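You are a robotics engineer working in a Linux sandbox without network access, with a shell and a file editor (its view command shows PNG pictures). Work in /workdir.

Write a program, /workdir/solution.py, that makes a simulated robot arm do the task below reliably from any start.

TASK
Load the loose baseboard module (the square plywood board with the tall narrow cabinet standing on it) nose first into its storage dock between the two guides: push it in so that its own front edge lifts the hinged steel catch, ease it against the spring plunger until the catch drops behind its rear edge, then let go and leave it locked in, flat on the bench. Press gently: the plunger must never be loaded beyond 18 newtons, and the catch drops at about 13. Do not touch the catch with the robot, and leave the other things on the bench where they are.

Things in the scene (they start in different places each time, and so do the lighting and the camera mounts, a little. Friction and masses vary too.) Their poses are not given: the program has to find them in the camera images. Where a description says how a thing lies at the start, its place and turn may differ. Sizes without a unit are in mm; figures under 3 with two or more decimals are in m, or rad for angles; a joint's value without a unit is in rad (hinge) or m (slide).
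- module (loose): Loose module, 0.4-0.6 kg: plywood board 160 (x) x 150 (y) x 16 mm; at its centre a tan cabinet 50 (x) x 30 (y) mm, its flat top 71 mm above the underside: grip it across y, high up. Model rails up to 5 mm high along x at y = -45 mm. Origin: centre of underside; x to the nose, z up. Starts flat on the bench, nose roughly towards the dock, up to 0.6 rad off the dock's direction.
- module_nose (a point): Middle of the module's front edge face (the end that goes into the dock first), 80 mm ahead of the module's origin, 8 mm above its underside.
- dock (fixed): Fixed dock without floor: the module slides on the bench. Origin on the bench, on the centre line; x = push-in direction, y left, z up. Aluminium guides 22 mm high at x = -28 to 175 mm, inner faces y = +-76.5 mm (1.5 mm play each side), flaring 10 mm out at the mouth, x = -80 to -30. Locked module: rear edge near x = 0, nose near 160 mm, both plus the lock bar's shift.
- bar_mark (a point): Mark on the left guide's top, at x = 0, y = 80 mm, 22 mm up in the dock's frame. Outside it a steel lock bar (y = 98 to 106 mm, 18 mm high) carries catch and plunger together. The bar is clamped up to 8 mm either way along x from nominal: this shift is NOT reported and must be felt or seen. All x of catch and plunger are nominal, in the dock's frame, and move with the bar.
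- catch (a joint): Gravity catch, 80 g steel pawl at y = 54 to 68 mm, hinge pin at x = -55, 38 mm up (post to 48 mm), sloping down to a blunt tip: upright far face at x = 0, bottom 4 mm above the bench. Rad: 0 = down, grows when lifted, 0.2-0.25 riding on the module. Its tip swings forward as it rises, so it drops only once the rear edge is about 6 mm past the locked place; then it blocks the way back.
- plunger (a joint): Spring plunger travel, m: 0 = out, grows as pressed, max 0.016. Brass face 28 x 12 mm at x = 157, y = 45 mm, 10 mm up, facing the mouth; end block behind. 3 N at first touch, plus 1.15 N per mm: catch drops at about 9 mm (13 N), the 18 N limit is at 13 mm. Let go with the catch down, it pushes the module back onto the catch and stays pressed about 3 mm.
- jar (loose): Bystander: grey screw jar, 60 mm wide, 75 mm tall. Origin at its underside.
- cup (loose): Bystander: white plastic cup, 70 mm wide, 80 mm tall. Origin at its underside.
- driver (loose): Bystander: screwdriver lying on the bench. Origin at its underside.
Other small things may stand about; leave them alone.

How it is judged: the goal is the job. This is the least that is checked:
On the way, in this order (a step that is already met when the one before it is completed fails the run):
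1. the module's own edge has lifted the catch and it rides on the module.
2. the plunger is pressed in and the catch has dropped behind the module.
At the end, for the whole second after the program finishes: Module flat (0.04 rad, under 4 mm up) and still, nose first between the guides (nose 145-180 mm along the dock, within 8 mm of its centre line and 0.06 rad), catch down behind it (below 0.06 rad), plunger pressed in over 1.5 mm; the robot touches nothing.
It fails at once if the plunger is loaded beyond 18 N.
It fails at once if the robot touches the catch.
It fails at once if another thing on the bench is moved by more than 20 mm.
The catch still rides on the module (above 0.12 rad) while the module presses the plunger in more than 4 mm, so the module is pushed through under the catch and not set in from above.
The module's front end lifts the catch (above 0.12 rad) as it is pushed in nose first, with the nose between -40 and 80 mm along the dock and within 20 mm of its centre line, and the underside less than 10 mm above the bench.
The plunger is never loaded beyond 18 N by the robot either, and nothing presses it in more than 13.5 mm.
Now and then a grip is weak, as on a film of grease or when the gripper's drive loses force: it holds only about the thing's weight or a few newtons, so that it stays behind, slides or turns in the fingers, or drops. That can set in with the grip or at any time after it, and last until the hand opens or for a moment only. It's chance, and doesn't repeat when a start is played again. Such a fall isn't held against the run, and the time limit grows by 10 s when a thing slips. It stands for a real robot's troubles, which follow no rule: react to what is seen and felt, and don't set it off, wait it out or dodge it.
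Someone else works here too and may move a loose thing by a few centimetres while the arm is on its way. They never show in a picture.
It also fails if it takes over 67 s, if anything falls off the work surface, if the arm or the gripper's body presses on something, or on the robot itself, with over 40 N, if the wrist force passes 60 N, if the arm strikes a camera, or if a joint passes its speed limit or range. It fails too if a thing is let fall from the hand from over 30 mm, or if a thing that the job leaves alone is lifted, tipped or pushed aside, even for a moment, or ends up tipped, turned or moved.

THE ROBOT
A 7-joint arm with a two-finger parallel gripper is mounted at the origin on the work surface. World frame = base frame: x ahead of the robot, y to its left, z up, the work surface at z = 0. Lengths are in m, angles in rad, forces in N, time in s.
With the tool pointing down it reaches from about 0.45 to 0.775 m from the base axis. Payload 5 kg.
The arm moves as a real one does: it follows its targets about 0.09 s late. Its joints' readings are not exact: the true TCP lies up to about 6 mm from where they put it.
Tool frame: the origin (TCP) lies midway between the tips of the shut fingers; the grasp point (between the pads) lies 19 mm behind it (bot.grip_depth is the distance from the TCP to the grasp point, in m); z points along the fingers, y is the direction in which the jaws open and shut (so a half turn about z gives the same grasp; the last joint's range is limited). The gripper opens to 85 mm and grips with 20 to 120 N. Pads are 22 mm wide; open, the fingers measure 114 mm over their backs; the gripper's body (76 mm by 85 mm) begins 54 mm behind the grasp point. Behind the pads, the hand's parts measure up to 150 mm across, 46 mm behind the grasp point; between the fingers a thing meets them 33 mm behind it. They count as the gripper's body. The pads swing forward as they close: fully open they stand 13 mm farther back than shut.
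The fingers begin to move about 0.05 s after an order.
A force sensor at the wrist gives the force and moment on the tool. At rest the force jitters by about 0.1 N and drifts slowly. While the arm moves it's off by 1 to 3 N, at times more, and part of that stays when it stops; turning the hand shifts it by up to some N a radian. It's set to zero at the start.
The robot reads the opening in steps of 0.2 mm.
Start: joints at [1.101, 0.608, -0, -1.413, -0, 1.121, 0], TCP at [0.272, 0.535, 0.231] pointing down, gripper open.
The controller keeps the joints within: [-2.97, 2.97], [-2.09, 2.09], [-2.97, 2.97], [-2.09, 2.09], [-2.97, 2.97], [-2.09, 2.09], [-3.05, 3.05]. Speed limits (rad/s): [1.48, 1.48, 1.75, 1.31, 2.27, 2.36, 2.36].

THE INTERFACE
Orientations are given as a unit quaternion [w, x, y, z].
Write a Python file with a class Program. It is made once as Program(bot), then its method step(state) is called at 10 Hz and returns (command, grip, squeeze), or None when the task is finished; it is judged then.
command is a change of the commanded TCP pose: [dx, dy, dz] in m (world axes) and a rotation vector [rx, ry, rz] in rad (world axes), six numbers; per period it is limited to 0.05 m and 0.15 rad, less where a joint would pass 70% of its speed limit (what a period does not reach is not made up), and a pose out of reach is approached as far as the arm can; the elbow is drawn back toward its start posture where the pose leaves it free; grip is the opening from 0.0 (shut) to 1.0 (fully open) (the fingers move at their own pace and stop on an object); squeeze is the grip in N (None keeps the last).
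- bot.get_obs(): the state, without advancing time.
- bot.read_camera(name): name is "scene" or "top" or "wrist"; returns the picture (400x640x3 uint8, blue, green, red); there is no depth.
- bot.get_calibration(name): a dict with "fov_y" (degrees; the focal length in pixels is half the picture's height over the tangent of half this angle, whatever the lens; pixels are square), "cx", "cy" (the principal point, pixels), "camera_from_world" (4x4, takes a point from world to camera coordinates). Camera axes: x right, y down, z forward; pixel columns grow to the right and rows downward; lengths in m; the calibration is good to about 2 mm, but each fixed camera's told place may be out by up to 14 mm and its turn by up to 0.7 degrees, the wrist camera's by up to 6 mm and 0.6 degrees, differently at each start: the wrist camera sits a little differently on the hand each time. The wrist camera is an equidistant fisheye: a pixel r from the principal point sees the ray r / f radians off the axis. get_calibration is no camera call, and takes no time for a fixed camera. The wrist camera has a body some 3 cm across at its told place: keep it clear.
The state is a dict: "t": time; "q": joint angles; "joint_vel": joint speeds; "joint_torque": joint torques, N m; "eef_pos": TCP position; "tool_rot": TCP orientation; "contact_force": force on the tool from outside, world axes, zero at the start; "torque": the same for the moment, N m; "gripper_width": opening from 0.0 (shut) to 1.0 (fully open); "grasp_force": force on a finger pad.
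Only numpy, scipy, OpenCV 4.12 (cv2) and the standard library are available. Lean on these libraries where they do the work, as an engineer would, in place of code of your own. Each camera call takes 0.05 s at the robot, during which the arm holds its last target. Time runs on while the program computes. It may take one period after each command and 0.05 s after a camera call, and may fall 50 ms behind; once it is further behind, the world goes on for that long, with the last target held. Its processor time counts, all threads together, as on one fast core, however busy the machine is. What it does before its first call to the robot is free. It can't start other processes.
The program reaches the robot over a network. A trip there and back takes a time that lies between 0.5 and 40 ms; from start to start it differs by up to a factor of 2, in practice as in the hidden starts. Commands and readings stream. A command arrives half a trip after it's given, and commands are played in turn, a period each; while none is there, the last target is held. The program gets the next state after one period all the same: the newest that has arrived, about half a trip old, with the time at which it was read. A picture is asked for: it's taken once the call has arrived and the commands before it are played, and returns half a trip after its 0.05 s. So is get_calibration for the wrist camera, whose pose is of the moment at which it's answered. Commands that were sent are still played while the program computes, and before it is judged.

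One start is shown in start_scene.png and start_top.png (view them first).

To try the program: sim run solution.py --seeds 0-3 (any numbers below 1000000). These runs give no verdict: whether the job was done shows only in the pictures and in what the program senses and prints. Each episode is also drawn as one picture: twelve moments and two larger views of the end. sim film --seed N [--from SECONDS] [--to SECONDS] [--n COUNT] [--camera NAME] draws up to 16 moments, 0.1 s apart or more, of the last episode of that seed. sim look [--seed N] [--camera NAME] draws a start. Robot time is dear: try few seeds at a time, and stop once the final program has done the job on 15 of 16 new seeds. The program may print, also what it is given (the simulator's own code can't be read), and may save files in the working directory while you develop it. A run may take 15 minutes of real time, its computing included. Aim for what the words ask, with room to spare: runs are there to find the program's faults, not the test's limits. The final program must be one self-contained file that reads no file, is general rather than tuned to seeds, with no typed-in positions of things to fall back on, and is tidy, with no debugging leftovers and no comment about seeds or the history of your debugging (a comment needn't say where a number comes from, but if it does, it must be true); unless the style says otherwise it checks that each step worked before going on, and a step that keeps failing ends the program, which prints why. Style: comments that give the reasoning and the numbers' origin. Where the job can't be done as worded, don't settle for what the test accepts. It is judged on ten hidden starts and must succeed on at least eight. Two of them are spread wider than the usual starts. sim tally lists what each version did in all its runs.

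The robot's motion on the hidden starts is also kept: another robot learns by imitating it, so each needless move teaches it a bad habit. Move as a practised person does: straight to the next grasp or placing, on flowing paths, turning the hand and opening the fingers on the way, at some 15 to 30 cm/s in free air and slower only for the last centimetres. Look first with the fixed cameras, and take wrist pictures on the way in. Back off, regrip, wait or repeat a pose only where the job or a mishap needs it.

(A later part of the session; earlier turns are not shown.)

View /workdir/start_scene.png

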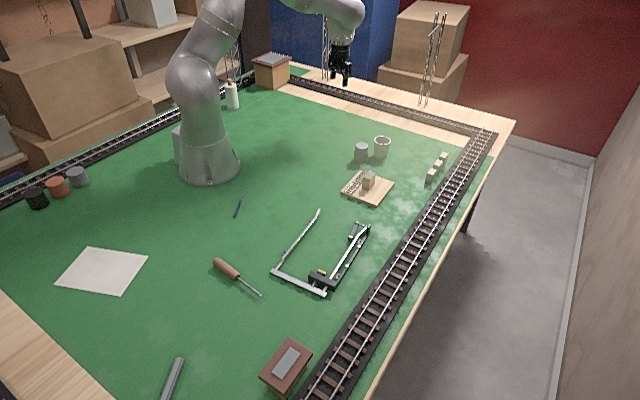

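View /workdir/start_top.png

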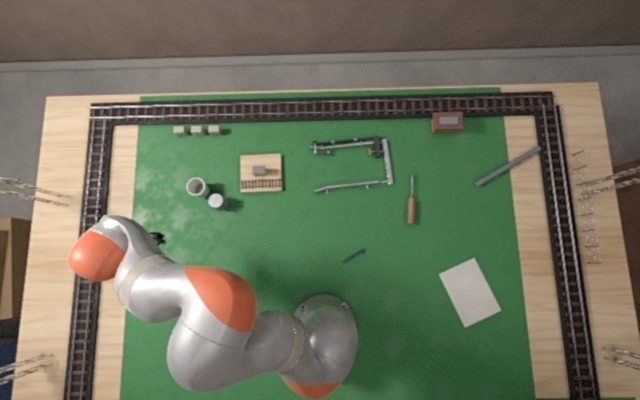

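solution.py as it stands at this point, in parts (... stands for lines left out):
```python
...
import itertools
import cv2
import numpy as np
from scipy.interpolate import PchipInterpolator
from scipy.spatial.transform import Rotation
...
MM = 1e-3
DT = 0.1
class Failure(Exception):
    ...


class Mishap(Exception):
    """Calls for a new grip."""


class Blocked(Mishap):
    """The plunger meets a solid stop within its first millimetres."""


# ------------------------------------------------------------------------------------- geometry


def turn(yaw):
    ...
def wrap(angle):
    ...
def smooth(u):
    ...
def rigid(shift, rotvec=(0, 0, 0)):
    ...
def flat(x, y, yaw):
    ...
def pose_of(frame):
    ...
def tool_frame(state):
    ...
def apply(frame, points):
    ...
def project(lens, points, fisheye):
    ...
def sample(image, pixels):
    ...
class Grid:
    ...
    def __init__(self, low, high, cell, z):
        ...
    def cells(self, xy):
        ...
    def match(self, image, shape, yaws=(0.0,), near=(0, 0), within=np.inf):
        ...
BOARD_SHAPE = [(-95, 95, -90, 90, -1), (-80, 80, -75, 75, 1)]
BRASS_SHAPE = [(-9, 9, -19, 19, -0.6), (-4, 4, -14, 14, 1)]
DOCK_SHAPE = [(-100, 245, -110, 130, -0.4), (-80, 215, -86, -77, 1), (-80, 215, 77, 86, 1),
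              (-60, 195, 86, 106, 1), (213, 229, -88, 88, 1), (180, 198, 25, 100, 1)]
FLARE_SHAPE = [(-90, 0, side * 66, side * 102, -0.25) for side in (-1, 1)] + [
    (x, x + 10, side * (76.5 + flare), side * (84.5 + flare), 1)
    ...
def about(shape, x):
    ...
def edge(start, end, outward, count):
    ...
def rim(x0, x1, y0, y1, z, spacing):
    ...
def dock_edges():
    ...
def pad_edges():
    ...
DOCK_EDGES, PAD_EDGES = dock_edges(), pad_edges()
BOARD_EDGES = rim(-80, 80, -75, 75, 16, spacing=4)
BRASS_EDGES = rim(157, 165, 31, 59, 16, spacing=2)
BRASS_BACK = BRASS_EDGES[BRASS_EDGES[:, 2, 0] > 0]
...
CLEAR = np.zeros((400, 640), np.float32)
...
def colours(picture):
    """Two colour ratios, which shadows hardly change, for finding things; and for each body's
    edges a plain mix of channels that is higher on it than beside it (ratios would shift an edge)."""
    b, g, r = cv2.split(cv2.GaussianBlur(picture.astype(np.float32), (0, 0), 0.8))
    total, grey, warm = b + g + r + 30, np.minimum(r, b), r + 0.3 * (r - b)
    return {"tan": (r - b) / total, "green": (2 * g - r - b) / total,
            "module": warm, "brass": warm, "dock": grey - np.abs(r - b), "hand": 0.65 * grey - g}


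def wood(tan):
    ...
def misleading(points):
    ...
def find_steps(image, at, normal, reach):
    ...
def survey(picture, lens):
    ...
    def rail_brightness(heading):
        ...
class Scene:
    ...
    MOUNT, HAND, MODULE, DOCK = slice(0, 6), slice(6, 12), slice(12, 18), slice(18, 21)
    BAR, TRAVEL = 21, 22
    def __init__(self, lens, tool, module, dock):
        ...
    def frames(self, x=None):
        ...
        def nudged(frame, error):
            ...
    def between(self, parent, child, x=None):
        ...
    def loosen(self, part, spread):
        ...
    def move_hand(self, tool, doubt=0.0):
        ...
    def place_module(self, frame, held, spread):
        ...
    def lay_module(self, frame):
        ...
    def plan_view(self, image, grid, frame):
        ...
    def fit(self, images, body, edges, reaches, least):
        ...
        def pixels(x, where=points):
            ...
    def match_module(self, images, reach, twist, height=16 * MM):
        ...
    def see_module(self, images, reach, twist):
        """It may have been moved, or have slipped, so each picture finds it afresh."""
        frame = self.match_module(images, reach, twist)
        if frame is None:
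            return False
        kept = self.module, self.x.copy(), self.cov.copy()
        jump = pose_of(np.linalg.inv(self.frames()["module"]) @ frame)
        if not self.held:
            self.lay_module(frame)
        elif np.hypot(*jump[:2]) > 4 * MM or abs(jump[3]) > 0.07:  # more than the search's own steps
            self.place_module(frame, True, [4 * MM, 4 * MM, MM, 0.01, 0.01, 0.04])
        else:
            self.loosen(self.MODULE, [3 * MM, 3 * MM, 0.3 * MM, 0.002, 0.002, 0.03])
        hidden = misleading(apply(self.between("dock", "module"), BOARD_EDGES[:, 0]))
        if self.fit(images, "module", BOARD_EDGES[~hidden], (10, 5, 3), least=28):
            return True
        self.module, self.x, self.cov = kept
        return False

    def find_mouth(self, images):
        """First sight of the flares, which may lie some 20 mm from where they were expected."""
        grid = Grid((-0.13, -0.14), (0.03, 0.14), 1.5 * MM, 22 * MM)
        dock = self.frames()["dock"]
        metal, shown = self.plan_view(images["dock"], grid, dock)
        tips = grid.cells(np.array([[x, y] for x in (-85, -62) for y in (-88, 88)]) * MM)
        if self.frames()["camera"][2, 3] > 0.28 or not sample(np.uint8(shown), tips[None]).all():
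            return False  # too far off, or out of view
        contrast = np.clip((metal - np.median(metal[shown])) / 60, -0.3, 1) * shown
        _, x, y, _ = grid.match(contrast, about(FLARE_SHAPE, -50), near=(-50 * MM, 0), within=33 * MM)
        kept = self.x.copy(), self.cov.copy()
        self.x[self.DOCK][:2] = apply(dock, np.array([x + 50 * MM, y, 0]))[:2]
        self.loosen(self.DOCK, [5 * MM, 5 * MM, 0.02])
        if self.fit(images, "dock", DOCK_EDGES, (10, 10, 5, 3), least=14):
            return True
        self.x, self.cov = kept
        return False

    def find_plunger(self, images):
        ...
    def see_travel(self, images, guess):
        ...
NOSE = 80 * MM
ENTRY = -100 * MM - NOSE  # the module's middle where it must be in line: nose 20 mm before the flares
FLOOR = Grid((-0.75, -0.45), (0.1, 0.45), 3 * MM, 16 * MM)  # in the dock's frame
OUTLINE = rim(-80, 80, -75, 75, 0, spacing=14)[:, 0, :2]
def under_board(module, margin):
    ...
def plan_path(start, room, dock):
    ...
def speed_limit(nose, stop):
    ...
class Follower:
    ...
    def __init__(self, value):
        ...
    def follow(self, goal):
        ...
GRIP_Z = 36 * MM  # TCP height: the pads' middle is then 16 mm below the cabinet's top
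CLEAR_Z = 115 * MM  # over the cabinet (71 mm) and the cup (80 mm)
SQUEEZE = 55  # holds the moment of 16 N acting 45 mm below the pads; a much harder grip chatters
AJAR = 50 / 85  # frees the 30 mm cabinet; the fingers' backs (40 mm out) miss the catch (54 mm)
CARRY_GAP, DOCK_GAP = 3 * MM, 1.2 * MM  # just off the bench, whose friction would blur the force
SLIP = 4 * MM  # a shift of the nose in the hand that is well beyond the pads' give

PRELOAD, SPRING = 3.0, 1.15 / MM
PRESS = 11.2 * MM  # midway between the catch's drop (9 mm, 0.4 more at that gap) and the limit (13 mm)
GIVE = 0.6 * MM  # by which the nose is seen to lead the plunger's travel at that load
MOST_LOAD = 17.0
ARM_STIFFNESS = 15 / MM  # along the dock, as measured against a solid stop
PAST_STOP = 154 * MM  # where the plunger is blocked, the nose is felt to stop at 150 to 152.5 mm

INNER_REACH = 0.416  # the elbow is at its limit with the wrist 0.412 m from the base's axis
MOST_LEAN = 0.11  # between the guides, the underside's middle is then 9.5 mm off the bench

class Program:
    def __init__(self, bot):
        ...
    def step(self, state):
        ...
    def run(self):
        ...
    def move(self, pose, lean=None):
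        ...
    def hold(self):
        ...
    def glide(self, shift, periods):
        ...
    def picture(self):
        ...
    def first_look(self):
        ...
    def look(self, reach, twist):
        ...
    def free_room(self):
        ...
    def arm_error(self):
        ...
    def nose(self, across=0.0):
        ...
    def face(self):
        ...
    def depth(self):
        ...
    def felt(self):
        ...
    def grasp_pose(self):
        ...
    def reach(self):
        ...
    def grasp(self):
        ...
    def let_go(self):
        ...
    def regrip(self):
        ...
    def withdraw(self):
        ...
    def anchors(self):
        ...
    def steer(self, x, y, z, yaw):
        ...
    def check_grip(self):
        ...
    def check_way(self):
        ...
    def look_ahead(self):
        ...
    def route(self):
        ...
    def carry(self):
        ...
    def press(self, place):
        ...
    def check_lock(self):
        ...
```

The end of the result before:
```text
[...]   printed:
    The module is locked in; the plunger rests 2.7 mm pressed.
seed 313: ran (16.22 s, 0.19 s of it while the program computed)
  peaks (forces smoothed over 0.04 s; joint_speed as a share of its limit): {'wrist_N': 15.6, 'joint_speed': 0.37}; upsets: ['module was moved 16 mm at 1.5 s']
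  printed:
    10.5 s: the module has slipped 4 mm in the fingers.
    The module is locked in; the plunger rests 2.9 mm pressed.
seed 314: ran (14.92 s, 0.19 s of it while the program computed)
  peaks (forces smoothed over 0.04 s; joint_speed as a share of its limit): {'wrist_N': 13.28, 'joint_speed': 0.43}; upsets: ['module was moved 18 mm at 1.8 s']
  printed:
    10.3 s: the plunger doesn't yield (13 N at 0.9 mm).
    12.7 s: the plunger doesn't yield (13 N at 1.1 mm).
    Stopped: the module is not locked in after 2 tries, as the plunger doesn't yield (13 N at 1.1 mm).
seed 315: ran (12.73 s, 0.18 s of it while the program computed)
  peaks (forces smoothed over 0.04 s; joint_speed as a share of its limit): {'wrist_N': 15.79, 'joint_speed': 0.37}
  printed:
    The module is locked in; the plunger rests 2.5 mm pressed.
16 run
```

```bash
cd /workdir && cat > p4.py <<'E'


_Q = Program
class Program(_Q):
    def __init__(s, bot):
        s.shots = []; super().__init__(bot)
    def look(s, reach, twist):
        import copy
        rc = s.bot.read_camera
        class B:
            def __getattr__(b, k): return getattr(bot, k)
            def read_camera(b, n): s.raw = bot.read_camera(n); return s.raw
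        bot = s.bot; s.bot = B()
        orig = s.scene.see_module
        def sm(images, reach, twist):
            del s.scene.see_module
            s.shots.append((s.raw, copy.deepcopy(s.scene.__dict__), reach, twist, s.state['t']))
            return orig(images, reach, twist)
        s.scene.see_module = sm
        r = super().look(reach, twist); s.bot = bot
        pickle.dump(s.shots, open('/workdir/data/shots_%d.pkl' % os.getpid(), 'wb'))
        if s.state['t'] > TMAX: raise Failure('dev stop')
        return r
TMAX = 20
E
cat solution.py p3_dev.py p4.py > dev.py; sim run dev.py --seeds 300 > out.txt; cut -c1-200 out.txt; ls -t data | head -3; grep 'seed 300 drawn' final2.txt
```

```text
seed 300: ran (21.81 s, 0.3 s of it while the program computed)
  peaks (forces smoothed over 0.04 s; joint_speed as a share of its limit): {'wrist_N': 15.32, 'joint_speed': 0.37}; upsets: ['module was moved 15 mm at 2.0 s']
  printed:
    pic  0.38 mod[-190.1   29.3  0.0   70.0] depth -350.4 brass 0.0 F [0.3 0.  0. ] inhand [-186.8  370.1  231.3] hand+
    pic  2.26 mod[-184.1   10.4  0.0  174.8] depth -350.1 brass 0.0 F [ 4.9  3.7 -2.1] inhand [107.5  29.3 155. ] module+
    pic  2.94 mod[-183.1   11.6 -0.0  174.2] depth -349.1 brass 0.0 F [ 0.2 -0.1 -0.8] inhand [  7.1  -4.4 112.8] module+
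    pic  3.62 mod[-181.7   12.8  0.0  171.8] depth -347.6 brass 0.0 F [-0.9 -1.7 -0.8] inhand [ 0.2 -1.  52.9] module+
    pic  4.31 mod[-180.2   12.6 -0.0  171.7] depth -346.1 brass 0.0 F [ 0.8 -0.   7. ] inhand [ 0.2  0.2 36.3] module+
    5.3 s: the module isn't seen in the hand.
    pic  5.29 mod[-103.4    0.3  2.9    1.6] depth -260.4 brass 0.0 F [ 2.1  0.1 -4.8] inhand [ 0.2  0.2 36.3] module-FAIL
    pic  5.67 mod[ -99.0   -3.3 -0.1   19.6] depth -256.9 brass 0.0 F [-0.1  0.   0.2] inhand [ 0.3  0.5 39.5] module+ dock+ mouth [  2.1   0.6 -15.7]
    pic  6.56 mod[ -99.1   -3.3 -0.0   19.3] depth -257.0 brass 0.0 F [ 0.6 -0.3  5.8] inhand [-0.   0.3 36.2] module+ dock+
    pic  6.84 mod[ -95.7   -0.7  2.2    2.8] depth -252.8 brass 0.0 F [ 1.6  0.2 -4.8] inhand [-0.   0.4 36.3] module+ dock+
    7.4 s: the module isn't seen in the hand.
    pic  7.42 mod[ -64.4   -0.1  2.0   -0.1] depth -221.4 brass 0.0 F [ 2.2  0.7 -5. ] inhand [-0.   0.4 36.3] module-FAIL
    pic  7.81 mod[ -58.5   -0.4 -0.1    0.5] depth -215.6 brass 0.0 F [ 0.  -0.3 -0.6] inhand [ 0.1  0.6 38.3] module+ dock+
    pic  8.69 mod[ -58.6   -0.5 -0.0    1.4] depth -215.6 brass 0.0 F [ 1.  -0.8  5.9] inhand [ 0.   0.5 36.2] module+ dock+
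    9.6 s: the module isn't seen in the hand.
    pic  9.57 mod[  25.2   -0.1  1.1   -0.1] depth -131.8 brass 0.0 F [ 5.  -0.3 -6.3] inhand [ 0.   0.5 36.2] module-FAIL
    pic  9.96 mod[  37.8    0.1 -0.3   -1.4] depth -119.1 brass 0.0 F [ 0.5 -0.1 -0.3] inhand [ 0.   0.4 37.8] module+ dock+
    pic 10.84 mod[  38.1    0.3 -0.3   -2.3] depth -118.8 brass 0.0 F [-0.2 -1.9  5.6] inhand [ 0.   0.1 36.4] module+ dock+
    10.9 s: the grip has gone weak.
    pic 11.32 mod[  38.4    0.2 -0.3   -2.1] depth -118.5 brass 0.0 F [-0.1  0.4 -0. ] inhand [-1.4  0.1 37.9] module+ dock+
    pic 12.21 mod[  38.4    0.3 -0.3   -2.0] depth -118.5 brass 0.0 F [ 0.3 -0.3  6.8] inhand [-0.1 -0.  36.4] module+ dock+
    pic 13.39 mod[ 134.6   -0.5  0.8   -0.9] depth  -26.7 brass 0.0 F [ 1.8 -0.3 -5.5] inhand [ 0.   0.6 36.7] module+ dock+ brass+
    15.8 s: the module has slipped 5 mm in the fingers.
    pic 15.78 mod[ 168.1   -0.1  0.7    2.2] depth    6.7 brass 0.0 F [-12.1  -2.1   1. ] inhand [-5.4  0.5 37.1] module+ dock+
    pic 16.16 mod[ 161.2   -0.3 -0.3    0.4] depth   -0.2 brass 0.0 F [-0.2  0.4 -0.3] inhand [-13.4   1.3  38.4] module+ dock+
    pic 17.19 mod[ 161.1   -0.9 -0.3    0.5] depth   -0.3 brass 0.0 F [0.8 0.3 7.9] inhand [-0.2  0.5 36.6] module+ dock+
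    19.1 s: the module isn't seen in the hand.
    pic 19.07 mod[ 173.1   -0.4  1.1    1.2] depth   11.7 brass 0.0 F [-15.2  -1.7  -2.1] inhand [-0.2  0.5 36.6] module-FAIL
    pic 19.46 mod[ 164.6   -0.1 -0.3  -13.2] depth    3.8 brass 0.0 F [-0.1 -0.5  0.2] inhand [-10.2   0.7  38.2] module+ dock+
    Stopped: dev stop.
    pic 20.49 mod[ 164.5   -0.4 -0.3  -12.9] depth    3.6 brass 0.0 F [ 0.7 -0.4  6.1] inhand [-0.1  0.5 36.5] module+ dock+
    /workdir/data/r_220530_5524.pkl bar 0.0044 gmax 55 lean 0.000
seed 300 drawn, picture: /workdir/pics/film_80_300.png
1 run
r_220530_5524.pkl
shots_5524.pkl
r_220335_13166.pkl
seed 300 drawn, picture: /workdir/pics/film_79_300.png
```

```bash
cd /workdir && cat > rp.py <<'E'
import pickle, sys, copy, numpy as np, cv2
from solution import *
import solution as S
shots = pickle.load(open(sys.argv[1],'rb'))
tiles=[]
for raw, d, reach, twist, t in shots:
    sc = Scene.__new__(Scene); sc.__dict__.update(copy.deepcopy(d))
    im = colours(raw)
    before = sc.frames()['module']
    fr = sc.match_module(im, reach, twist)
    jump = None if fr is None else (pose_of(np.linalg.inv(before) @ fr)*1e3).round(1)
    log=[]
    fs = S.find_steps
    def spy(image, at, normal, reach):
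        m, f = fs(image, at, normal, reach); log.append((at, normal, m, f, sample(CLEAR, at[None])[0] > .99)); return m, f
    S.find_steps = spy
    ok = sc.see_module(im, reach, twist); S.find_steps = fs
    at, n, m, f, v = log[-1]
    print(f"{t:.2f} held {d['held']} jump {jump} ok {ok} visible {v.sum()} found {(f&v).sum()} agree~ {(f&v&(abs(m)<1.2)).sum()}")
    if not ok or len(tiles) < 0 or t in [s[4] for s in shots[3:6]]:
        z = cv2.resize(raw, None, fx=2, fy=2)
        for p, nn, mm, ff, vv in zip(at, n, m, f, v):
            if vv:
                cv2.circle(z, tuple(int(a) for a in p*2+.5), 2, (0,255,0) if ff and abs(mm)<1.2 else (0,0,255), -1)
        tiles.append(z[:560, 200:1000])
tiles = tiles[:4]
while len(tiles)<4: tiles.append(np.zeros_like(tiles[0]))
cv2.imwrite('looks/rp.png', np.vstack([np.hstack(tiles[:2]), np.hstack(tiles[2:4])]))
E
python3 rp.py data/shots_5524.pkl
```

View /workdir/looks/rp.png

```text
2.26 held False jump [  4. -20.   0. 120.] ok True visible 119 found 119 agree~ 118
2.94 held False jump [4. 1. 0. 0.] ok True visible 96 found 96 agree~ 96
3.62 held False jump [ 4.  1. -0.  0.] ok True visible 79 found 79 agree~ 79
4.31 held False jump [ 5. -1.  0. -0.] ok True visible 76 found 76 agree~ 76
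5.29 held True jump [6. 0. 0. 0.] ok False visible 79 found 40 agree~ 40
5.67 held False jump [4. 1. 0. 0.] ok True visible 77 found 77 agree~ 77
6.56 held False jump [ 5. -1.  0. 60.] ok True visible 76 found 76 agree~ 76
6.84 held True jump [3. 0. 0. 0.] ok True visible 76 found 76 agree~ 76
7.42 held True jump [6. 0. 0. 0.] ok False visible 69 found 38 agree~ 38
7.81 held False jump [ 4.  1.  0. -0.] ok True visible 66 found 66 agree~ 66
8.69 held False jump [ 5. -1. -0. -0.] ok True visible 66 found 66 agree~ 66
9.57 held True jump [ 6. -3.  0.  0.] ok False visible 63 found 24 agree~ 24
9.96 held False jump [ 7. -5.  0. 60.] ok True visible 64 found 64 agree~ 64
10.84 held False jump [ 5. -4.  0. 60.] ok True visible 63 found 63 agree~ 63
11.32 held False jump [ 4. -5.  0. 60.] ok True visible 63 found 63 agree~ 62
12.21 held False jump [ 5. -4.  0. 60.] ok True visible 63 found 63 agree~ 62
13.39 held True jump [ 6. -3.  0. 60.] ok True visible 77 found 77 agree~ 77
15.78 held True jump [-0.  0.  0. -0.] ok True visible 63 found 63 agree~ 63
16.16 held False jump [-2. -2.  0. -0.] ok True visible 60 found 60 agree~ 57
17.19 held False jump [ 5. -1.  0.  0.] ok True visible 66 found 64 agree~ 59
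19.07 held True jump [6. 0. 0. 0.] ok False visible 69 found 39 agree~ 38
19.46 held False jump [-5. -2.  0. -0.] ok True visible 62 found 62 agree~ 59
20.49 held False jump [ 5. -1.  0. -0.] ok True visible 66 found 66 agree~ 60
```

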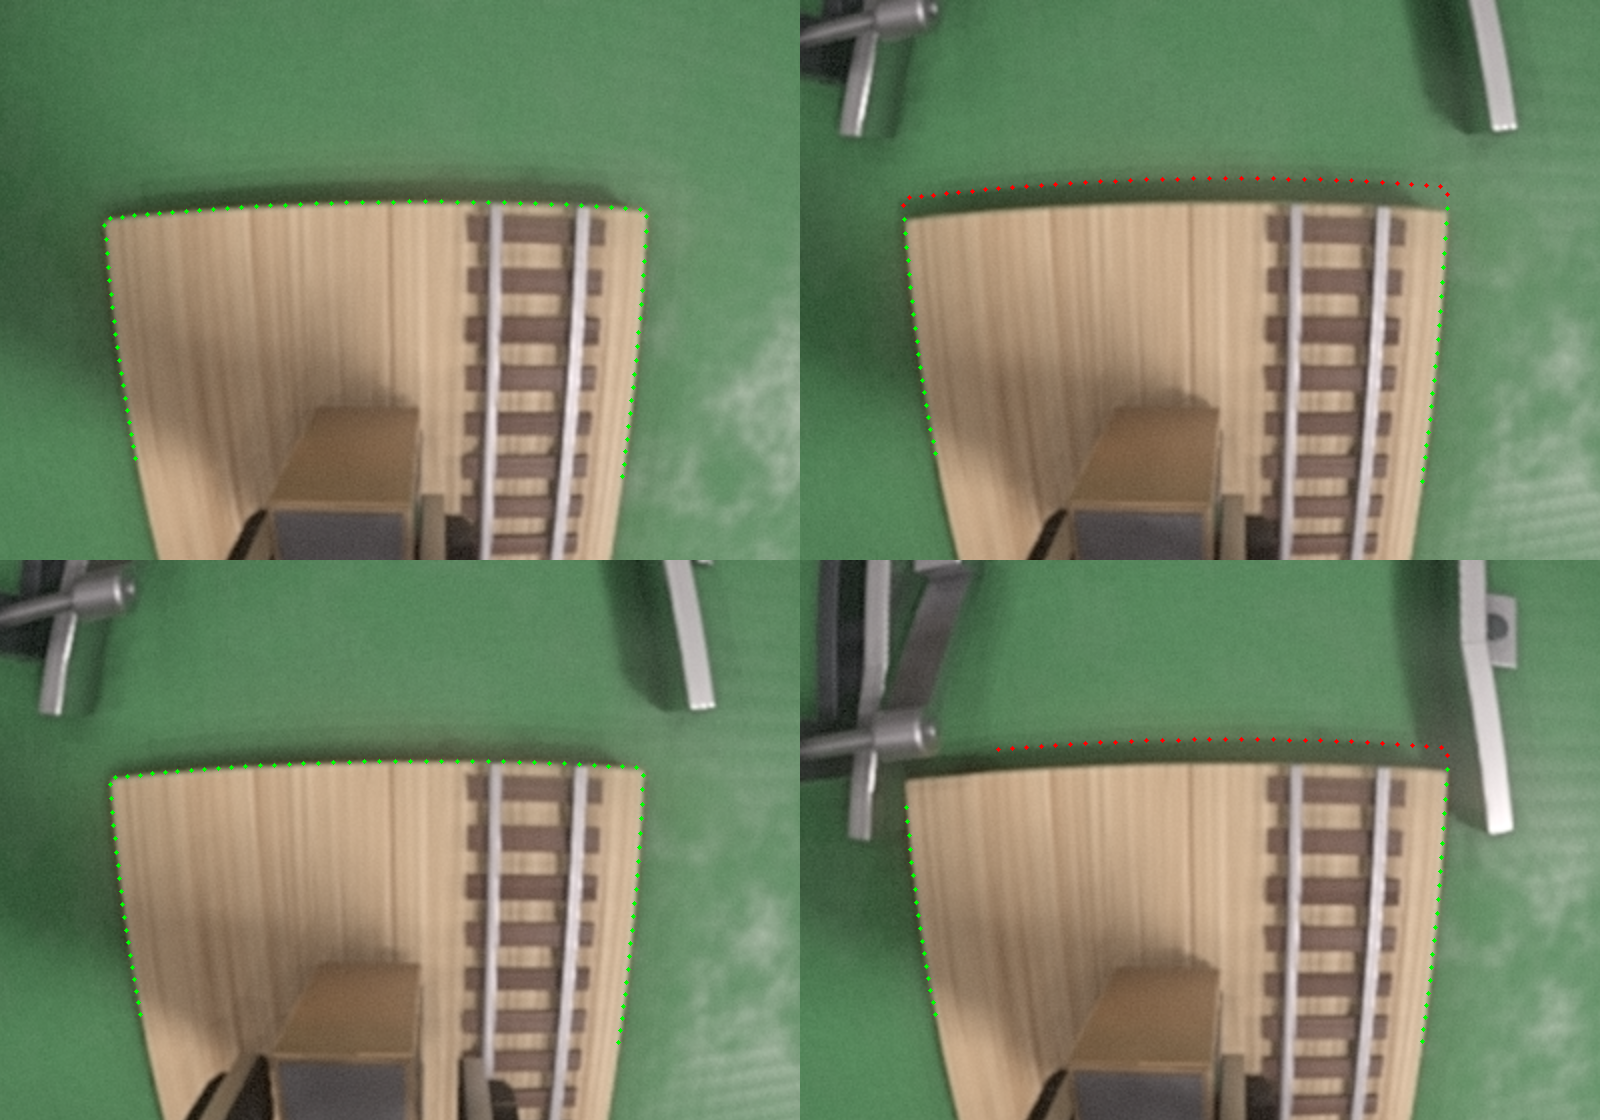

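```bash
cd /workdir && python3 - <<'E'
s=open('solution.py').read()
old='''    return {"tan": (r - b) / total, "green": (2 * g - r - b) / total,
'''
new='''    tan = r - b - np.maximum(g - r, 0)  # the mat in shadow can be redder than blue too, but is greener still
    return {"tan": tan / total, "green": (2 * g - r - b) / total,
'''
assert old in s; s=s.replace(old,new)
open('solution.py','w').write(s)
E
python3 rp.py data/shots_5524.pkl
cat > basin.py <<'E'
import pickle, sys, copy, numpy as np, cv2, itertools
from solution import *
for reaches in [(10,5,3),(16,8,4,3),(20,10,5,3)]:
  res={}
  for f in sys.argv[1:]:
    for raw, d, reach, twist, t in pickle.load(open(f,'rb')):
        im = colours(raw)
        sc = Scene.__new__(Scene); sc.__dict__.update(copy.deepcopy(d))
        if not sc.see_module(im, reach, twist): continue
        ref = sc.between('camera','module')
        for dx,dy,dw in [(0,0,0),(3,3,.03),(-3,3,-.03),(6,0,0),(-6,0,0),(0,6,0),(0,-6,0),(6,-4,.06),(-6,4,.06),(9,0,0),(-9,0,0)]:
            s2 = Scene.__new__(Scene); s2.__dict__.update(copy.deepcopy(sc.__dict__))
            s2.place_module(sc.frames()['module']@flat(dx*MM,dy*MM,dw), sc.held, [4*MM,4*MM,MM,.01,.01,.04])
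            hid = misleading(apply(s2.between('dock','module'), BOARD_EDGES[:,0]))
            ok = s2.fit(im,'module',BOARD_EDGES[~hid],reaches,28)
            e = np.linalg.norm((s2.between('camera','module')-ref)@(NOSE,0,.016,1))/MM
            res.setdefault((dx,dy,dw),[]).append('fail' if not ok else 'good' if e<1.5 else 'WRONG')
  print(reaches)
  for k,v in res.items(): print('  ',k,{n:v.count(n) for n in set(v)})
E
python3 basin.py data/shots_5524.pkl
```

```text
2.26 held False jump [  4. -17.   0. 120.] ok True visible 119 found 119 agree~ 118
2.94 held False jump [ 1.  1. -0.  0.] ok True visible 96 found 96 agree~ 96
3.62 held False jump [1. 1. 0. 0.] ok True visible 79 found 79 agree~ 79
4.31 held False jump [ 2. -1.  0. -0.] ok True visible 76 found 76 agree~ 76
5.29 held True jump [ 3.  0. -0.  0.] ok True visible 76 found 76 agree~ 76
5.67 held False jump [1. 1. 0. 0.] ok True visible 77 found 77 agree~ 77
6.56 held False jump [ 2. -1.  0. -0.] ok True visible 76 found 76 agree~ 76
6.84 held True jump [3. 0. 0. 0.] ok True visible 76 found 76 agree~ 76
7.42 held True jump [3. 0. 0. 0.] ok True visible 68 found 68 agree~ 68
7.81 held False jump [ 1.  1.  0. -0.] ok True visible 67 found 67 agree~ 67
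8.69 held False jump [ 2. -1.  0. -0.] ok True visible 67 found 67 agree~ 67
9.57 held True jump [ 3. -3.  0.  0.] ok True visible 60 found 60 agree~ 60
9.96 held False jump [ 1. -2.  0. -0.] ok True visible 64 found 64 agree~ 64
10.84 held False jump [ 2. -4.  0. -0.] ok True visible 63 found 63 agree~ 63
11.32 held False jump [ 1. -2.  0.  0.] ok True visible 63 found 63 agree~ 62
12.21 held False jump [ 2. -4. -0. -0.] ok True visible 63 found 63 agree~ 61
13.39 held True jump [ 3. -0. -0.  0.] ok True visible 76 found 76 agree~ 76
15.78 held True jump [-3.  0. -0. -0.] ok True visible 63 found 63 agree~ 63
16.16 held False jump [-5. -2.  0. -0.] ok True visible 60 found 60 agree~ 57
17.19 held False jump [ 2. -1.  0.  0.] ok True visible 66 found 64 agree~ 59
19.07 held True jump [3. 0. 0. 0.] ok True visible 66 found 66 agree~ 66
19.46 held False jump [-8.  1.  0. -0.] ok True visible 62 found 62 agree~ 59
20.49 held False jump [ 2. -1.  0. -0.] ok True visible 66 found 66 agree~ 61
(10, 5, 3)
   (0, 0, 0) {'good': 23}
   (3, 3, 0.03) {'WRONG': 1, 'good': 22}
   (-3, 3, -0.03) {'good': 23}
   (6, 0, 0) {'fail': 19, 'good': 4}
   (-6, 0, 0) {'WRONG': 7, 'fail': 14, 'good': 2}
   (0, 6, 0) {'WRONG': 3, 'good': 20}
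   (0, -6, 0) {'WRONG': 8, 'good': 15}
   (6, -4, 0.06) {'good': 23}
   (-6, 4, 0.06) {'WRONG': 6, 'fail': 1, 'good': 16}
   (9, 0, 0) {'fail': 22, 'good': 1}
   (-9, 0, 0) {'WRONG': 8, 'fail': 14, 'good': 1}
(16, 8, 4, 3)
   (0, 0, 0) {'good': 23}
   (3, 3, 0.03) {'WRONG': 2, 'fail': 2, 'good': 19}
   (-3, 3, -0.03) {'good': 23}
   (6, 0, 0) {'good': 23}
   (-6, 0, 0) {'good': 23}
   (0, 6, 0) {'WRONG': 5, 'fail': 2, 'good': 16}
   (0, -6, 0) {'WRONG': 12, 'good': 11}
   (6, -4, 0.06) {'WRONG': 6, 'good': 17}
   (-6, 4, 0.06) {'WRONG': 5, 'fail': 2, 'good': 16}
   (9, 0, 0) {'fail': 13, 'good': 10}
   (-9, 0, 0) {'WRONG': 7, 'fail': 13, 'good': 3}
(20, 10, 5, 3)
   (0, 0, 0) {'WRONG': 7, 'fail': 1, 'good': 15}
   (3, 3, 0.03) {'WRONG': 6, 'fail': 3, 'good': 14}
   (-3, 3, -0.03) {'WRONG': 1, 'fail': 1, 'good': 21}
   (6, 0, 0) {'WRONG': 6, 'fail': 1, 'good': 16}
   (-6, 0, 0) {'WRONG': 7, 'good': 16}
   (0, 6, 0) {'WRONG': 9, 'fail': 1, 'good': 13}
   (0, -6, 0) {'WRONG': 12, 'good': 11}
   (6, -4, 0.06) {'WRONG': 11, 'fail': 1, 'good': 11}
   (-6, 4, 0.06) {'WRONG': 8, 'good': 15}
   (9, 0, 0) {'WRONG': 6, 'fail': 1, 'good': 16}
   (-9, 0, 0) {'WRONG': 7, 'good': 16}
```

```bash
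cd /workdir && python3 - <<'E'
s=open('solution.py').read()
a=s.index('        frame = self.match_module(images, reach, twist)\n        if frame is None:\n            return False\n        kept')
b=s.index('    def find_mouth')
new='''        found, expected = self.match_module(images, reach, twist), self.frames()["module"]
        if found is None:
            return False
        jump = pose_of(np.linalg.inv(expected) @ found)
        seated = self.held and np.hypot(*jump[:2]) < 7 * MM and abs(jump[3]) < 0.07  # the search's error
        # Close up, the fit reaches 5 mm (any farther, and it would catch on the guides), so where it
        # fails from the likelier start it is tried from the other.
        for afresh in (not seated, seated):
            kept = self.module, self.x.copy(), self.cov.copy()
            if not self.held:
                self.lay_module(found if afresh else expected)
            elif afresh:
                self.place_module(found, True, [4 * MM, 4 * MM, MM, 0.01, 0.01, 0.04])
            else:
                self.loosen(self.MODULE, [3 * MM, 3 * MM, 0.3 * MM, 0.002, 0.002, 0.03])
            hidden = misleading(apply(self.between("dock", "module"), BOARD_EDGES[:, 0]))
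            if self.fit(images, "module", BOARD_EDGES[~hidden], (10, 5, 3), least=28):
                return True
            self.module, self.x, self.cov = kept
        return False

'''
s=s[:a]+new+s[b:]
s=s.replace('"""It may have been moved, or have slipped, so each picture finds it afresh."""','"""It may have been moved, or have slipped, so each picture searches for it."""')
open('solution.py','w').write(s)
E
cat > basin2.py <<'E'
import pickle, sys, copy, numpy as np, cv2
from solution import *
res={}
for f in sys.argv[1:]:
    for raw, d, reach, twist, t in pickle.load(open(f,'rb')):
        im = colours(raw)
        sc = Scene.__new__(Scene); sc.__dict__.update(copy.deepcopy(d))
        if not sc.see_module(im, reach, twist): print('base fail', f, t); continue
        ref = sc.between('camera','module')
        for dx,dy,dw in [(0,0,0),(1,1,0),(2,-1,0),(4,0,0),(6,0,0),(8,0,0),(12,0,0),(-4,0,0),(-7,0,0),(3,2,.05)]:
            s2 = Scene.__new__(Scene); s2.__dict__.update(copy.deepcopy(sc.__dict__))
            s2.place_module(sc.frames()['module']@flat(dx*MM,dy*MM,dw), sc.held, [MM,MM,.3*MM,.002,.002,.01])
            ok = s2.see_module(im, max(reach,.03), twist)
            e = np.linalg.norm((s2.between('camera','module')-ref)@(NOSE,0,.016,1))/MM
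            res.setdefault((sc.held,dx,dy,dw),[]).append('fail' if not ok else 'good' if e<1.5 else 'WRONG')
            if ok and e>=1.5: print(f,round(t,2),sc.held,dx,dy,dw,round(e,1))
for k,v in res.items(): print('  ',k,{n:v.count(n) for n in set(v)})
E
python3 basin2.py data/shots_5524.pkl
sed -i 's/^TMAX = 20/TMAX = 40/' p4.py; cat solution.py p3_dev.py p4.py > dev.py; sim run dev.py --seeds 300,303,313 > out.txt; cut -c1-170 out.txt; ls -t data/shots*
```

```text
   (False, 0, 0, 0) {'good': 16}
   (False, 1, 1, 0) {'good': 16}
   (False, 2, -1, 0) {'good': 16}
   (False, 4, 0, 0) {'good': 16}
   (False, 6, 0, 0) {'good': 16}
   (False, 8, 0, 0) {'good': 16}
   (False, 12, 0, 0) {'good': 16}
   (False, -4, 0, 0) {'good': 16}
   (False, -7, 0, 0) {'good': 16}
   (False, 3, 2, 0.05) {'good': 16}
   (True, 0, 0, 0) {'good': 7}
   (True, 1, 1, 0) {'good': 7}
   (True, 2, -1, 0) {'good': 7}
   (True, 4, 0, 0) {'good': 7}
   (True, 6, 0, 0) {'good': 7}
   (True, 8, 0, 0) {'good': 7}
   (True, 12, 0, 0) {'good': 7}
   (True, -4, 0, 0) {'good': 7}
   (True, -7, 0, 0) {'good': 7}
   (True, 3, 2, 0.05) {'good': 7}
seed 300: ran (12.52 s, 0.2 s of it while the program computed)
  peaks (forces smoothed over 0.04 s; joint_speed as a share of its limit): {'wrist_N': 15.47, 'joint_speed': 0.36}; upsets: ['module was moved 15 mm at 2.0 s']
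  printed:
    pic  0.38 mod[-190.1   29.3  0.0   70.0] depth -350.4 brass 0.0 F [0.3 0.  0. ] inhand [-189.5  371.4  231.3] hand+
    pic  2.26 mod[-187.2   12.1  0.0  175.5] depth -353.3 brass 0.0 F [ 4.9  3.7 -2.1] inhand [105.9  27.7 155.1] module+
    pic  2.94 mod[-187.5   13.0 -0.0  174.8] depth -353.6 brass 0.0 F [ 0.1 -0.1 -1. ] inhand [  7.1  -4.3 112.8] module+
    pic  3.62 mod[-187.2   14.0  0.0  172.3] depth -353.1 brass 0.0 F [-0.9 -1.7 -0.9] inhand [ 0.2 -1.  52.9] module+
    pic  4.31 mod[-186.5   13.7 -0.0  172.0] depth -352.4 brass 0.0 F [ 0.9 -0.   7.1] inhand [ 0.2  0.2 36.3] module+
    pic  5.39 mod[ -91.1   -4.3  2.9   17.7] depth -248.9 brass 0.0 F [ 2.  -0.1 -4.6] inhand [ 0.2  0.3 36.3] module+ dock+ mouth [ -5.4   1.5 -16. ]
    pic  5.97 mod[ -61.4   -0.4  2.0    1.2] depth -218.5 brass 0.0 F [ 2.3  0.9 -4.9] inhand [ 0.2  0.4 36.3] module+ dock+
    pic  6.76 mod[  38.9   -0.3  0.9   -2.3] depth -118.0 brass 0.0 F [ 3.8  1.  -5. ] inhand [ 0.2  0.2 36.4] module+ dock+
    pic  7.74 mod[ 134.5   -0.6  1.1   -0.7] depth  -26.6 brass 0.0 F [ 1.3  0.6 -5.4] inhand [ 0.3  0.3 36.6] module+ dock+ brass+
    pic 10.22 mod[ 172.5   -0.5  1.0    5.2] depth   11.2 brass 10.6 F [-15.   -0.9  -1.9] inhand [-0.1  0.4 36.7] module+ dock+ brass+
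    The module is locked in; the plunger rests 3.0 mm pressed.
    pic 11.21 mod[ 163.9   -0.1 -0.3  -11.5] depth    3.3 brass 3.0 F [0.  0.8 1.7] inhand [ -9.9   1.6 111.3] module+ dock+ brass+
    /workdir/data/r_220711_7338.pkl bar 0.0042 gmax 55 lean 0.000
seed 303: ran (13.6 s, 0.17 s of it while the program computed)
  peaks (forces smoothed over 0.04 s; joint_speed as a share of its limit): {'wrist_N': 15.68, 'joint_speed': 0.4}
  printed:
    pic  0.33 mod[-320.8   53.5  0.0 -230.0] depth -469.6 brass 0.0 F [-0.3  0.  -0. ] inhand [-164.3  331.6  231.3] hand+
    pic  2.52 mod[-322.9   52.4  0.0 -237.2] depth -471.6 brass 0.0 F [ 0.9  2.7 -2.9] inhand [ 73.2 -25.1 147. ] module+
    pic  3.19 mod[-325.9   52.2 -0.1 -222.6] depth -475.0 brass 0.0 F [ 0.1  0.8 -4.8] inhand [ -1.9  -2.1 106.7] module+
    pic  3.87 mod[-325.8   52.8  0.0 -221.9] depth -474.9 brass 0.0 F [ 0.  -0.  -2.7] inhand [-0.9 -0.5 45.8] module+
    pic  4.54 mod[-325.4   52.5  0.1 -221.9] depth -474.5 brass 0.0 F [0.8 0.6 4.3] inhand [-0.3 -0.1 35.7] module+
    pic  5.12 mod[-272.4   41.6  2.9 -167.6] depth -423.0 brass 0.0 F [ 6.1 -1.8 -5.6] inhand [-0.3 -0.1 35.7] module+
    pic  6.30 mod[ -98.7   -2.3  2.9   12.8] depth -256.3 brass 0.0 F [ 2.2  0.2 -5.6] inhand [-0.4 -0.1 35.6] module+ dock+ mouth [ -3.2   0.3 -10.8]
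    pic  6.97 mod[ -59.7   -0.7  2.0    0.6] depth -216.7 brass 0.0 F [ 2.1  0.5 -5.3] inhand [-0.4 -0.1 35.6] module+ dock+
    pic  7.76 mod[  39.8   -0.6  1.1   -1.4] depth -117.1 brass 0.0 F [ 4.  -0.1 -5.2] inhand [-0.3 -0.2 35.7] module+ dock+
    pic  8.73 mod[ 136.2   -0.7  1.0    0.4] depth  -25.1 brass -0.0 F [ 1.9 -0.  -5.5] inhand [-0.4 -0.2 35.9] module+ dock+ brass+
    pic 11.31 mod[ 173.3   -0.6  0.8    5.4] depth   11.7 brass 11.3 F [-16.2  -0.4  -1.2] inhand [-0.6 -0.3 36.1] module+ dock+ brass+
    The module is locked in; the plunger rests 2.9 mm pressed.
    pic 12.29 mod[ 163.8    0.0 -0.2  -12.6] depth    3.0 brass 2.9 F [-0.1  0.6  1.5] inhand [-11.3   0.4 110.7] module+ dock+ brass+
    /workdir/data/r_220720_7337.pkl bar 0.0044 gmax 56 lean 0.000
seed 313: ran (12.77 s, 0.18 s of it while the program computed)
  peaks (forces smoothed over 0.04 s; joint_speed as a share of its limit): {'wrist_N': 16.0, 'joint_speed': 0.36}; upsets: ['module was moved 16 mm at 1.5 s']
  printed:
    pic  0.36 mod[-257.1  -34.3  0.0  385.0] depth -436.8 brass 0.0 F [-0.2  0.1  0. ] inhand [-91.  352.3 231.3] hand+
    pic  2.04 mod[-247.7  -45.8  0.0  375.5] depth -426.8 brass 0.0 F [ 3.2  4.2 -2.3] inhand [ 95.3  29.7 153.4] module+
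    pic  2.72 mod[-249.8  -45.4  0.0  383.1] depth -429.4 brass 0.0 F [-0.1  0.3 -3.1] inhand [  2.3  -2.4 104.9] module+
    pic  3.40 mod[-249.6  -44.6 -0.1  381.6] depth -429.1 brass 0.0 F [-1.2 -0.9 -3.1] inhand [ 0.2 -0.6 46.3] module+
    pic  4.08 mod[-249.0  -44.4  0.1  383.0] depth -428.6 brass 0.0 F [-0.  -0.2  3.5] inhand [ 0.1 -0.3 36. ] module+
    pic  4.67 mod[-201.5  -24.9  0.7  267.7] depth -373.2 brass 0.0 F [ 5.7  2.8 -3. ] inhand [-0.9 -0.2 37. ] module+
    pic  5.55 mod[ -99.8    0.4  2.1    8.6] depth -257.1 brass 0.0 F [ 2.2  0.3 -5.3] inhand [-0.9 -0.2 37.3] module+ dock+ mouth [ 0.6 -2.1 -8. ]
    pic  6.23 mod[ -57.1   -0.4  1.7    2.0] depth -214.2 brass 0.0 F [ 2.4 -0.2 -5.2] inhand [-0.9 -0.1 37.3] module+ dock+
    pic  6.92 mod[  27.7   -0.3  0.9   -0.7] depth -129.3 brass 0.0 F [ 4.4 -0.3 -5.8] inhand [-0.8 -0.2 37.3] module+ dock+
    pic  7.90 mod[ 131.7   -0.3  1.1   -0.1] depth  -26.5 brass 0.0 F [ 1.  -0.3 -6.3] inhand [-0.9 -0.1 37.6] module+ dock+ brass+
    pic 10.48 mod[ 170.0   -0.4  0.8    4.1] depth   11.6 brass 10.9 F [-15.8  -1.7  -2.2] inhand [-1.2 -0.1 37.7] module+ dock+ brass+
    The module is locked in; the plunger rests 2.6 mm pressed.
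    pic 11.46 mod[ 160.7   -0.0 -0.1  -13.7] depth    3.1 brass 2.6 F [-0.2 -0.6  1.4] inhand [-11.8   0.9 109.6] module+ dock+ brass+
    /workdir/data/r_220712_7339.pkl bar 0.0013 gmax 56 lean 0.000
seed 300 drawn, picture: /workdir/pics/film_83_300.png
seed 303 drawn, picture: /workdir/pics/film_83_303.png
seed 313 drawn, picture: /workdir/pics/film_83_313.png
3 run
data/shots_7337.pkl
data/shots_7339.pkl
data/shots_7338.pkl
data/shots_5524.pkl
```

```bash
cd /workdir && python3 basin2.py data/shots_733*.pkl; cat survey.py | head -40; ls data | grep -v '^r_' | tr '\n' ' '; ls looks | head -30
```

```text
   (False, 0, 0, 0) {'good': 15}
   (False, 1, 1, 0) {'good': 15}
   (False, 2, -1, 0) {'good': 15}
   (False, 4, 0, 0) {'good': 15}
   (False, 6, 0, 0) {'good': 15}
   (False, 8, 0, 0) {'good': 15}
   (False, 12, 0, 0) {'good': 15}
   (False, -4, 0, 0) {'good': 15}
   (False, -7, 0, 0) {'good': 15}
   (False, 3, 2, 0.05) {'good': 15}
   (True, 0, 0, 0) {'good': 17}
   (True, 1, 1, 0) {'good': 17}
   (True, 2, -1, 0) {'good': 17}
   (True, 4, 0, 0) {'good': 17}
   (True, 6, 0, 0) {'good': 17}
   (True, 8, 0, 0) {'good': 17}
   (True, 12, 0, 0) {'good': 17}
   (True, -4, 0, 0) {'good': 17}
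   (True, -7, 0, 0) {'good': 17}
   (True, 3, 2, 0.05) {'good': 17}
import numpy as np, cv2
def proj(cal,P,fish=False):
    T=cal['camera_from_world'];p=P@T[:3,:3].T+T[:3,3];f=200/np.tan(np.radians(cal['fov_y'])/2)
    if fish:
        r=np.hypot(p[...,0],p[...,1]);s=np.arctan2(r,p[...,2])/r
    else: s=1/p[...,2]
    return np.stack([cal['cx']+f*s*p[...,0],cal['cy']+f*s*p[...,1]],-1).astype(np.float32)
RES=.004;X0,Y0=.1,-.6
def rot(a): return np.array([[np.cos(a),-np.sin(a)],[np.sin(a),np.cos(a)]])
def plan(img,cal):
    X,Y=np.meshgrid(X0+RES*np.arange(220),Y0+RES*np.arange(300))
    return cv2.remap(img,proj(cal,np.stack([X,Y,0*X+.018],-1)),None,cv2.INTER_LINEAR).astype(np.float32)
def templ(rects,a,n):
    m=np.zeros((n*4,n*4),np.float32)
    for (x0,x1,y0,y1,v) in rects:
        p=np.array([[x0,y0],[x1,y0],[x1,y1],[x0,y1]])*1e-3@rot(a).T/RES*4+n*2-.5
        cv2.fillConvexPoly(m,np.round(p*16).astype(np.int32),v,cv2.LINE_8,4)
    return cv2.GaussianBlur(cv2.resize(m,(n,n),interpolation=cv2.INTER_AREA),(0,0),.8)
DOCK=[(-100,235,-110,130,-.4),(-80,215,-86,-77,1),(-80,215,77,86,1),(-60,185,86,106,1),(200,218,-86,92,1),(160,190,30,100,1)]
DOCK=[(a-65,b-65,c,d,v) for a,b,c,d,v in DOCK]
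MOD=[(-95,95,-90,90,-1),(-80,80,-75,75,1),(-78,78,-60,-30,.3),(-25,25,-15,15,0)]
def search(m,rects,angs,n):
    best=(-9,)
    for a in angs:
        t=templ(rects,a,n)
        r=cv2.matchTemplate(m,t,cv2.TM_CCORR)/t[t>0].sum();_,v,_,l=cv2.minMaxLoc(r)
        if v>best[0]: best=(v,X0+RES*(l[0]+(n-1)/2),Y0+RES*(l[1]+(n-1)/2),a)
    return best
def coarse(img,cal):
    p=plan(img,cal);B,G,R=cv2.split(p);S=B+G+R+30
    g=(2*G-R-B)/S;ng=np.clip((np.median(g)*.8-g)/np.median(g)/.6,0,1);tan=np.clip((R-B)/S/.12,0,1)*(R>G)
    v,x,y,a=search(ng*(1-tan),DOCK,-np.pi/2+np.arange(-.6,.61,.03),111)
    dock=np.array([x-.065*np.cos(a),y-.065*np.sin(a),a])
    w,x,y,b=search(tan,[(-95,95,-90,90,-1),(-80,80,-75,75,1)],np.arange(0,1.57,.04),67)
    def rail(b):
        q=(np.array([x,y])+np.c_[np.linspace(-.07,.07,30),np.full(30,-.045)]@rot(b).T-[X0,Y0])/RES
        return np.median(S[q[:,1].round().astype(int),q[:,0].round().astype(int)])
    b=min(b+np.arange(-3,1)*np.pi/2,key=rail)
    return dock,np.array([x,y,b]),v,w
import pickle,os
s00.pkl s01.pkl s02.pkl s03.pkl s04.pkl s05.pkl s06.pkl s07.pkl s08.pkl s09.pkl s10.pkl s11.pkl shots_5524.pkl shots_7337.pkl shots_7338.pkl shots_7339.pkl v00.pkl v01.pkl v02.pkl v03.pkl 100.png
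101.png
102.png
103.png
104.png
105.png
106.png
107.png
108.png
109.png
110.png
111.png
112.png
113.png
114.png
115.png
116.png
117.png
118.png
119.png
120.png
121.png
122.png
123.png
124.png
125.png
126.png
127.png
128.png
129.png
```

```bash
cd /workdir && tail -20 survey.py; ls looks | wc -l; python3 - <<'E'
import pickle,glob,cv2,numpy as np
import solution as N, sol_prev as O
d=pickle.load(open('data/s00.pkl','rb')); print(type(d), d.keys() if hasattr(d,'keys') else len(d))
E
```

```text
            u=i/n;u=u*u*(3-2*u);q=p0+(np.array(p)-p0)*u;R=Rot.from_rotvec(rv*u)*R0
            c=np.r_[q-s.p,(R*s.R.inv()).as_rotvec()];s.p=q;s.R=R
            yield c,s.g,80
            if i in snaps:s.snap('mov')
    def wait(s,n):
        for i in range(n): yield np.zeros(6),s.g,80
    def run(s):
        s.snap('top','top');d,m,_,_=coarse(s.pics[0]['im'],s.pics[0]['cal']);s.d,s.m=d,m;print(d,m)
        s.snap('start')
        yield from s.go([m[0],m[1],.2],m[2],3,(12,18,24));yield from s.wait(4);s.snap('h200')
        yield from s.go([m[0],m[1],.13],m[2],.8);yield from s.wait(4);s.snap('h130')
        yield from s.go([m[0],m[1],.09],m[2],.6);yield from s.wait(4);s.snap('h090')
        yield from s.go([*(d[:2]+rot(d[2])@[-.17,0]),.1],d[2],1.2)
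        for x in (-.17,-.09,0,.08):
            q=d[:2]+rot(d[2])@[x,0]
            yield from s.go([*q,.09 if x<-.1 else .07],d[2],1.2);s.g=.35;yield from s.wait(4);s.snap('d%d'%(x*1000))
        k=len([f for f in os.listdir('/workdir/data') if f.startswith('v')])
        pickle.dump(dict(pics=s.pics,log=s.log,d=d,m=m),open('/workdir/data/v%02d.pkl'%k,'wb'))
    def step(s,st):
        s.st=st;s.log.append((st,s.p.copy()));return next(s.gen,None)
151
<class 'dict'> dict_keys(['obs', 'scene', 'scene_cal', 'top', 'top_cal', 'wrist', 'wrist_cal'])
```

```bash
cd /workdir && python3 - <<'E'
import pickle,glob,cv2,numpy as np
import solution as N, sol_prev as O
sets=[]
for f in sorted(glob.glob('data/s[01]*.pkl')):
    d=pickle.load(open(f,'rb')); sets.append((f,d['top'],d['top_cal']))
cal=sets[0][2]
for f in sorted(glob.glob('looks/[0-9]*.png')):
    im=cv2.imread(f)
    if im.shape[:2]==(400,640): sets.append((f,im,cal))
print(len(sets)); worst=np.zeros(6); sc=[]
for f,im,c in sets:
    try:
        a=O.survey(im,c); b=N.survey(im,c)
    except Exception as e: print(f,e); continue
    d=np.abs(np.r_[a[0]-b[0],a[1]-b[1]]); worst=np.maximum(worst,d)
    if d[[0,1,3,4]].max()>.0045 or d[2]>.06 or d[5]>.02: print(f,d.round(3))
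    g=b[2]; ims=N.colours(N.sample(im,N.project(c,N.apply(c['camera_from_world'],g.points),False)))
    sc.append(g.match(np.maximum(N.wood(ims['tan']),0),N.BOARD_SHAPE,[b[0][2]])[0])
print(worst.round(3), min(sc), np.median(sc))
E
```

```text
162
looks/150.png [0.    0.    0.05  0.001 0.    0.02 ]
looks/151.png [0.    0.    0.05  0.001 0.    0.02 ]
looks/27.png [0.    0.004 0.05  0.005 0.004 0.01 ]
looks/79.png [0.004 0.004 0.121 0.    0.    0.006]
[0.004 0.004 0.121 0.005 0.004 0.02 ] 0.6216237545013428 0.8339531719684601
```

```bash
cd /workdir && python3 - <<'E'
import pickle,numpy as np
from solution import turn
L=pickle.load(open('data/r_220335_13166.pkl','rb'))['log']
R=turn(-L[-1]['dock'][2]); at=lambda t:min(L,key=lambda l:abs(l['t']-t))
for name,t0,t1 in (('spring',9.24,9.84),('solid stop',9.84,10.54),('solid stop, 2nd try',12.89,13.69)):
    a,b=at(t0),at(t1); F=R@(b['contact_force']-a['contact_force'])[:2]; Mz=(b['torque']-a['torque'])[2]
    print(name,'dF',F.round(1),'line of action at y = %.0f mm'%(1e3*(0.08*F[1]-Mz)/F[0]))
E
python3 -m pyflakes solution.py 2>/dev/null; awk 'length>112' solution.py | wc -l; md5sum solution.py; sim run solution.py --seeds 400-415 2>&1 | tee final3.txt | grep -v drawn | sed 's/(forces smoothed.*limit)//' | cut -c1-200
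```

```text
spring dF [-4.6 -0.4] line of action at y = 52 mm
solid stop dF [-10.   -2.1] line of action at y = 35 mm
solid stop, 2nd try dF [-9.9 -0.8] line of action at y = 28 mm
1
3c1ed4ce6081af797d9cdad637b6d360  solution.py
seed 400: ran (12.62 s, 0.19 s of it while the program computed)
  peaks : {'wrist_N': 15.9, 'joint_speed': 0.39}
  printed:
    The module is locked in; the plunger rests 2.9 mm pressed.
seed 401: ran (12.49 s, 0.17 s of it while the program computed)
  peaks : {'wrist_N': 15.97, 'joint_speed': 0.45}; upsets: ['module was moved 19 mm at 1.7 s']
  printed:
    The module is locked in; the plunger rests 3.3 mm pressed.
seed 402: ran (12.67 s, 0.18 s of it while the program computed)
  peaks : {'wrist_N': 15.97, 'joint_speed': 0.37}; upsets: ['module was moved 20 mm at 1.7 s']
  printed:
    The module is locked in; the plunger rests 2.9 mm pressed.
seed 403: ran (12.72 s, 0.18 s of it while the program computed)
  peaks : {'wrist_N': 15.99, 'joint_speed': 0.67}; upsets: ['module was moved 28 mm at 1.9 s']
  printed:
    The module is locked in; the plunger rests 3.2 mm pressed.
seed 404: ran (17.11 s, 0.19 s of it while the program computed)
  peaks : {'wrist_N': 15.66, 'joint_speed': 0.61}; upsets: ['module was moved 27 mm at 2.4 s']
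  printed:
    11.2 s: the module has slipped 5 mm in the fingers.
    The module is locked in; the plunger rests 3.5 mm pressed.
seed 405: ran (13.56 s, 0.18 s of it while the program computed)
  peaks : {'wrist_N': 17.05, 'joint_speed': 0.4}
  printed:
    6.6 s: the module has run into something.
    The module is locked in; the plunger rests 2.5 mm pressed.
seed 406: ran (12.93 s, 0.19 s of it while the program computed)
  peaks : {'wrist_N': 15.97, 'joint_speed': 0.49}
  printed:
    The module is locked in; the plunger rests 2.9 mm pressed.
seed 407: ran (15.39 s, 0.18 s of it while the program computed)
  peaks : {'wrist_N': 15.11, 'joint_speed': 0.34}
  printed:
    9.6 s: the plunger doesn't yield (13 N at 1.3 mm).
    13.2 s: the plunger doesn't yield (15 N at 3.5 mm).
    Stopped: the module is not locked in after 2 tries, as the plunger doesn't yield (15 N at 3.5 mm).
seed 408: ran (13.47 s, 0.19 s of it while the program computed)
  peaks : {'wrist_N': 15.69, 'joint_speed': 0.41}; upsets: ['module was moved 26 mm at 1.2 s']
  printed:
    The module is locked in; the plunger rests 2.9 mm pressed.
seed 409: ran (13.07 s, 0.19 s of it while the program computed)
  peaks : {'wrist_N': 16.08, 'joint_speed': 0.56}
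  printed:
    The module is locked in; the plunger rests 2.9 mm pressed.
seed 410: ran (12.54 s, 0.19 s of it while the program computed)
  peaks : {'wrist_N': 15.7, 'joint_speed': 0.44}
  printed:
    The module is locked in; the plunger rests 3.1 mm pressed.
seed 411: ran (14.06 s, 0.19 s of it while the program computed)
  peaks : {'wrist_N': 17.57, 'joint_speed': 0.41}; upsets: ['module was moved 29 mm at 2.3 s']
  printed:
    The module is locked in; the plunger rests 2.8 mm pressed.
seed 412: ran (13.38 s, 0.17 s of it while the program computed)
  peaks : {'wrist_N': 15.56, 'joint_speed': 0.43}
  printed:
    The module is locked in; the plunger rests 2.6 mm pressed.
seed 413: ran (12.77 s, 0.18 s of it while the program computed)
  peaks : {'wrist_N': 15.94, 'joint_speed': 0.35}; upsets: ['module was moved 29 mm at 1.5 s']
  printed:
    The module is locked in; the plunger rests 2.4 mm pressed.
seed 414: ran (13.72 s, 0.19 s of it while the program computed)
  peaks : {'wrist_N': 15.8, 'joint_speed': 0.49}
  printed:
    The module is locked in; the plunger rests 3.3 mm pressed.
seed 415: ran (13.09 s, 0.18 s of it while the program computed)
  peaks : {'wrist_N': 15.77, 'joint_speed': 0.45}
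  printed:
    The module is locked in; the plunger rests 2.6 mm pressed.
16 run
```

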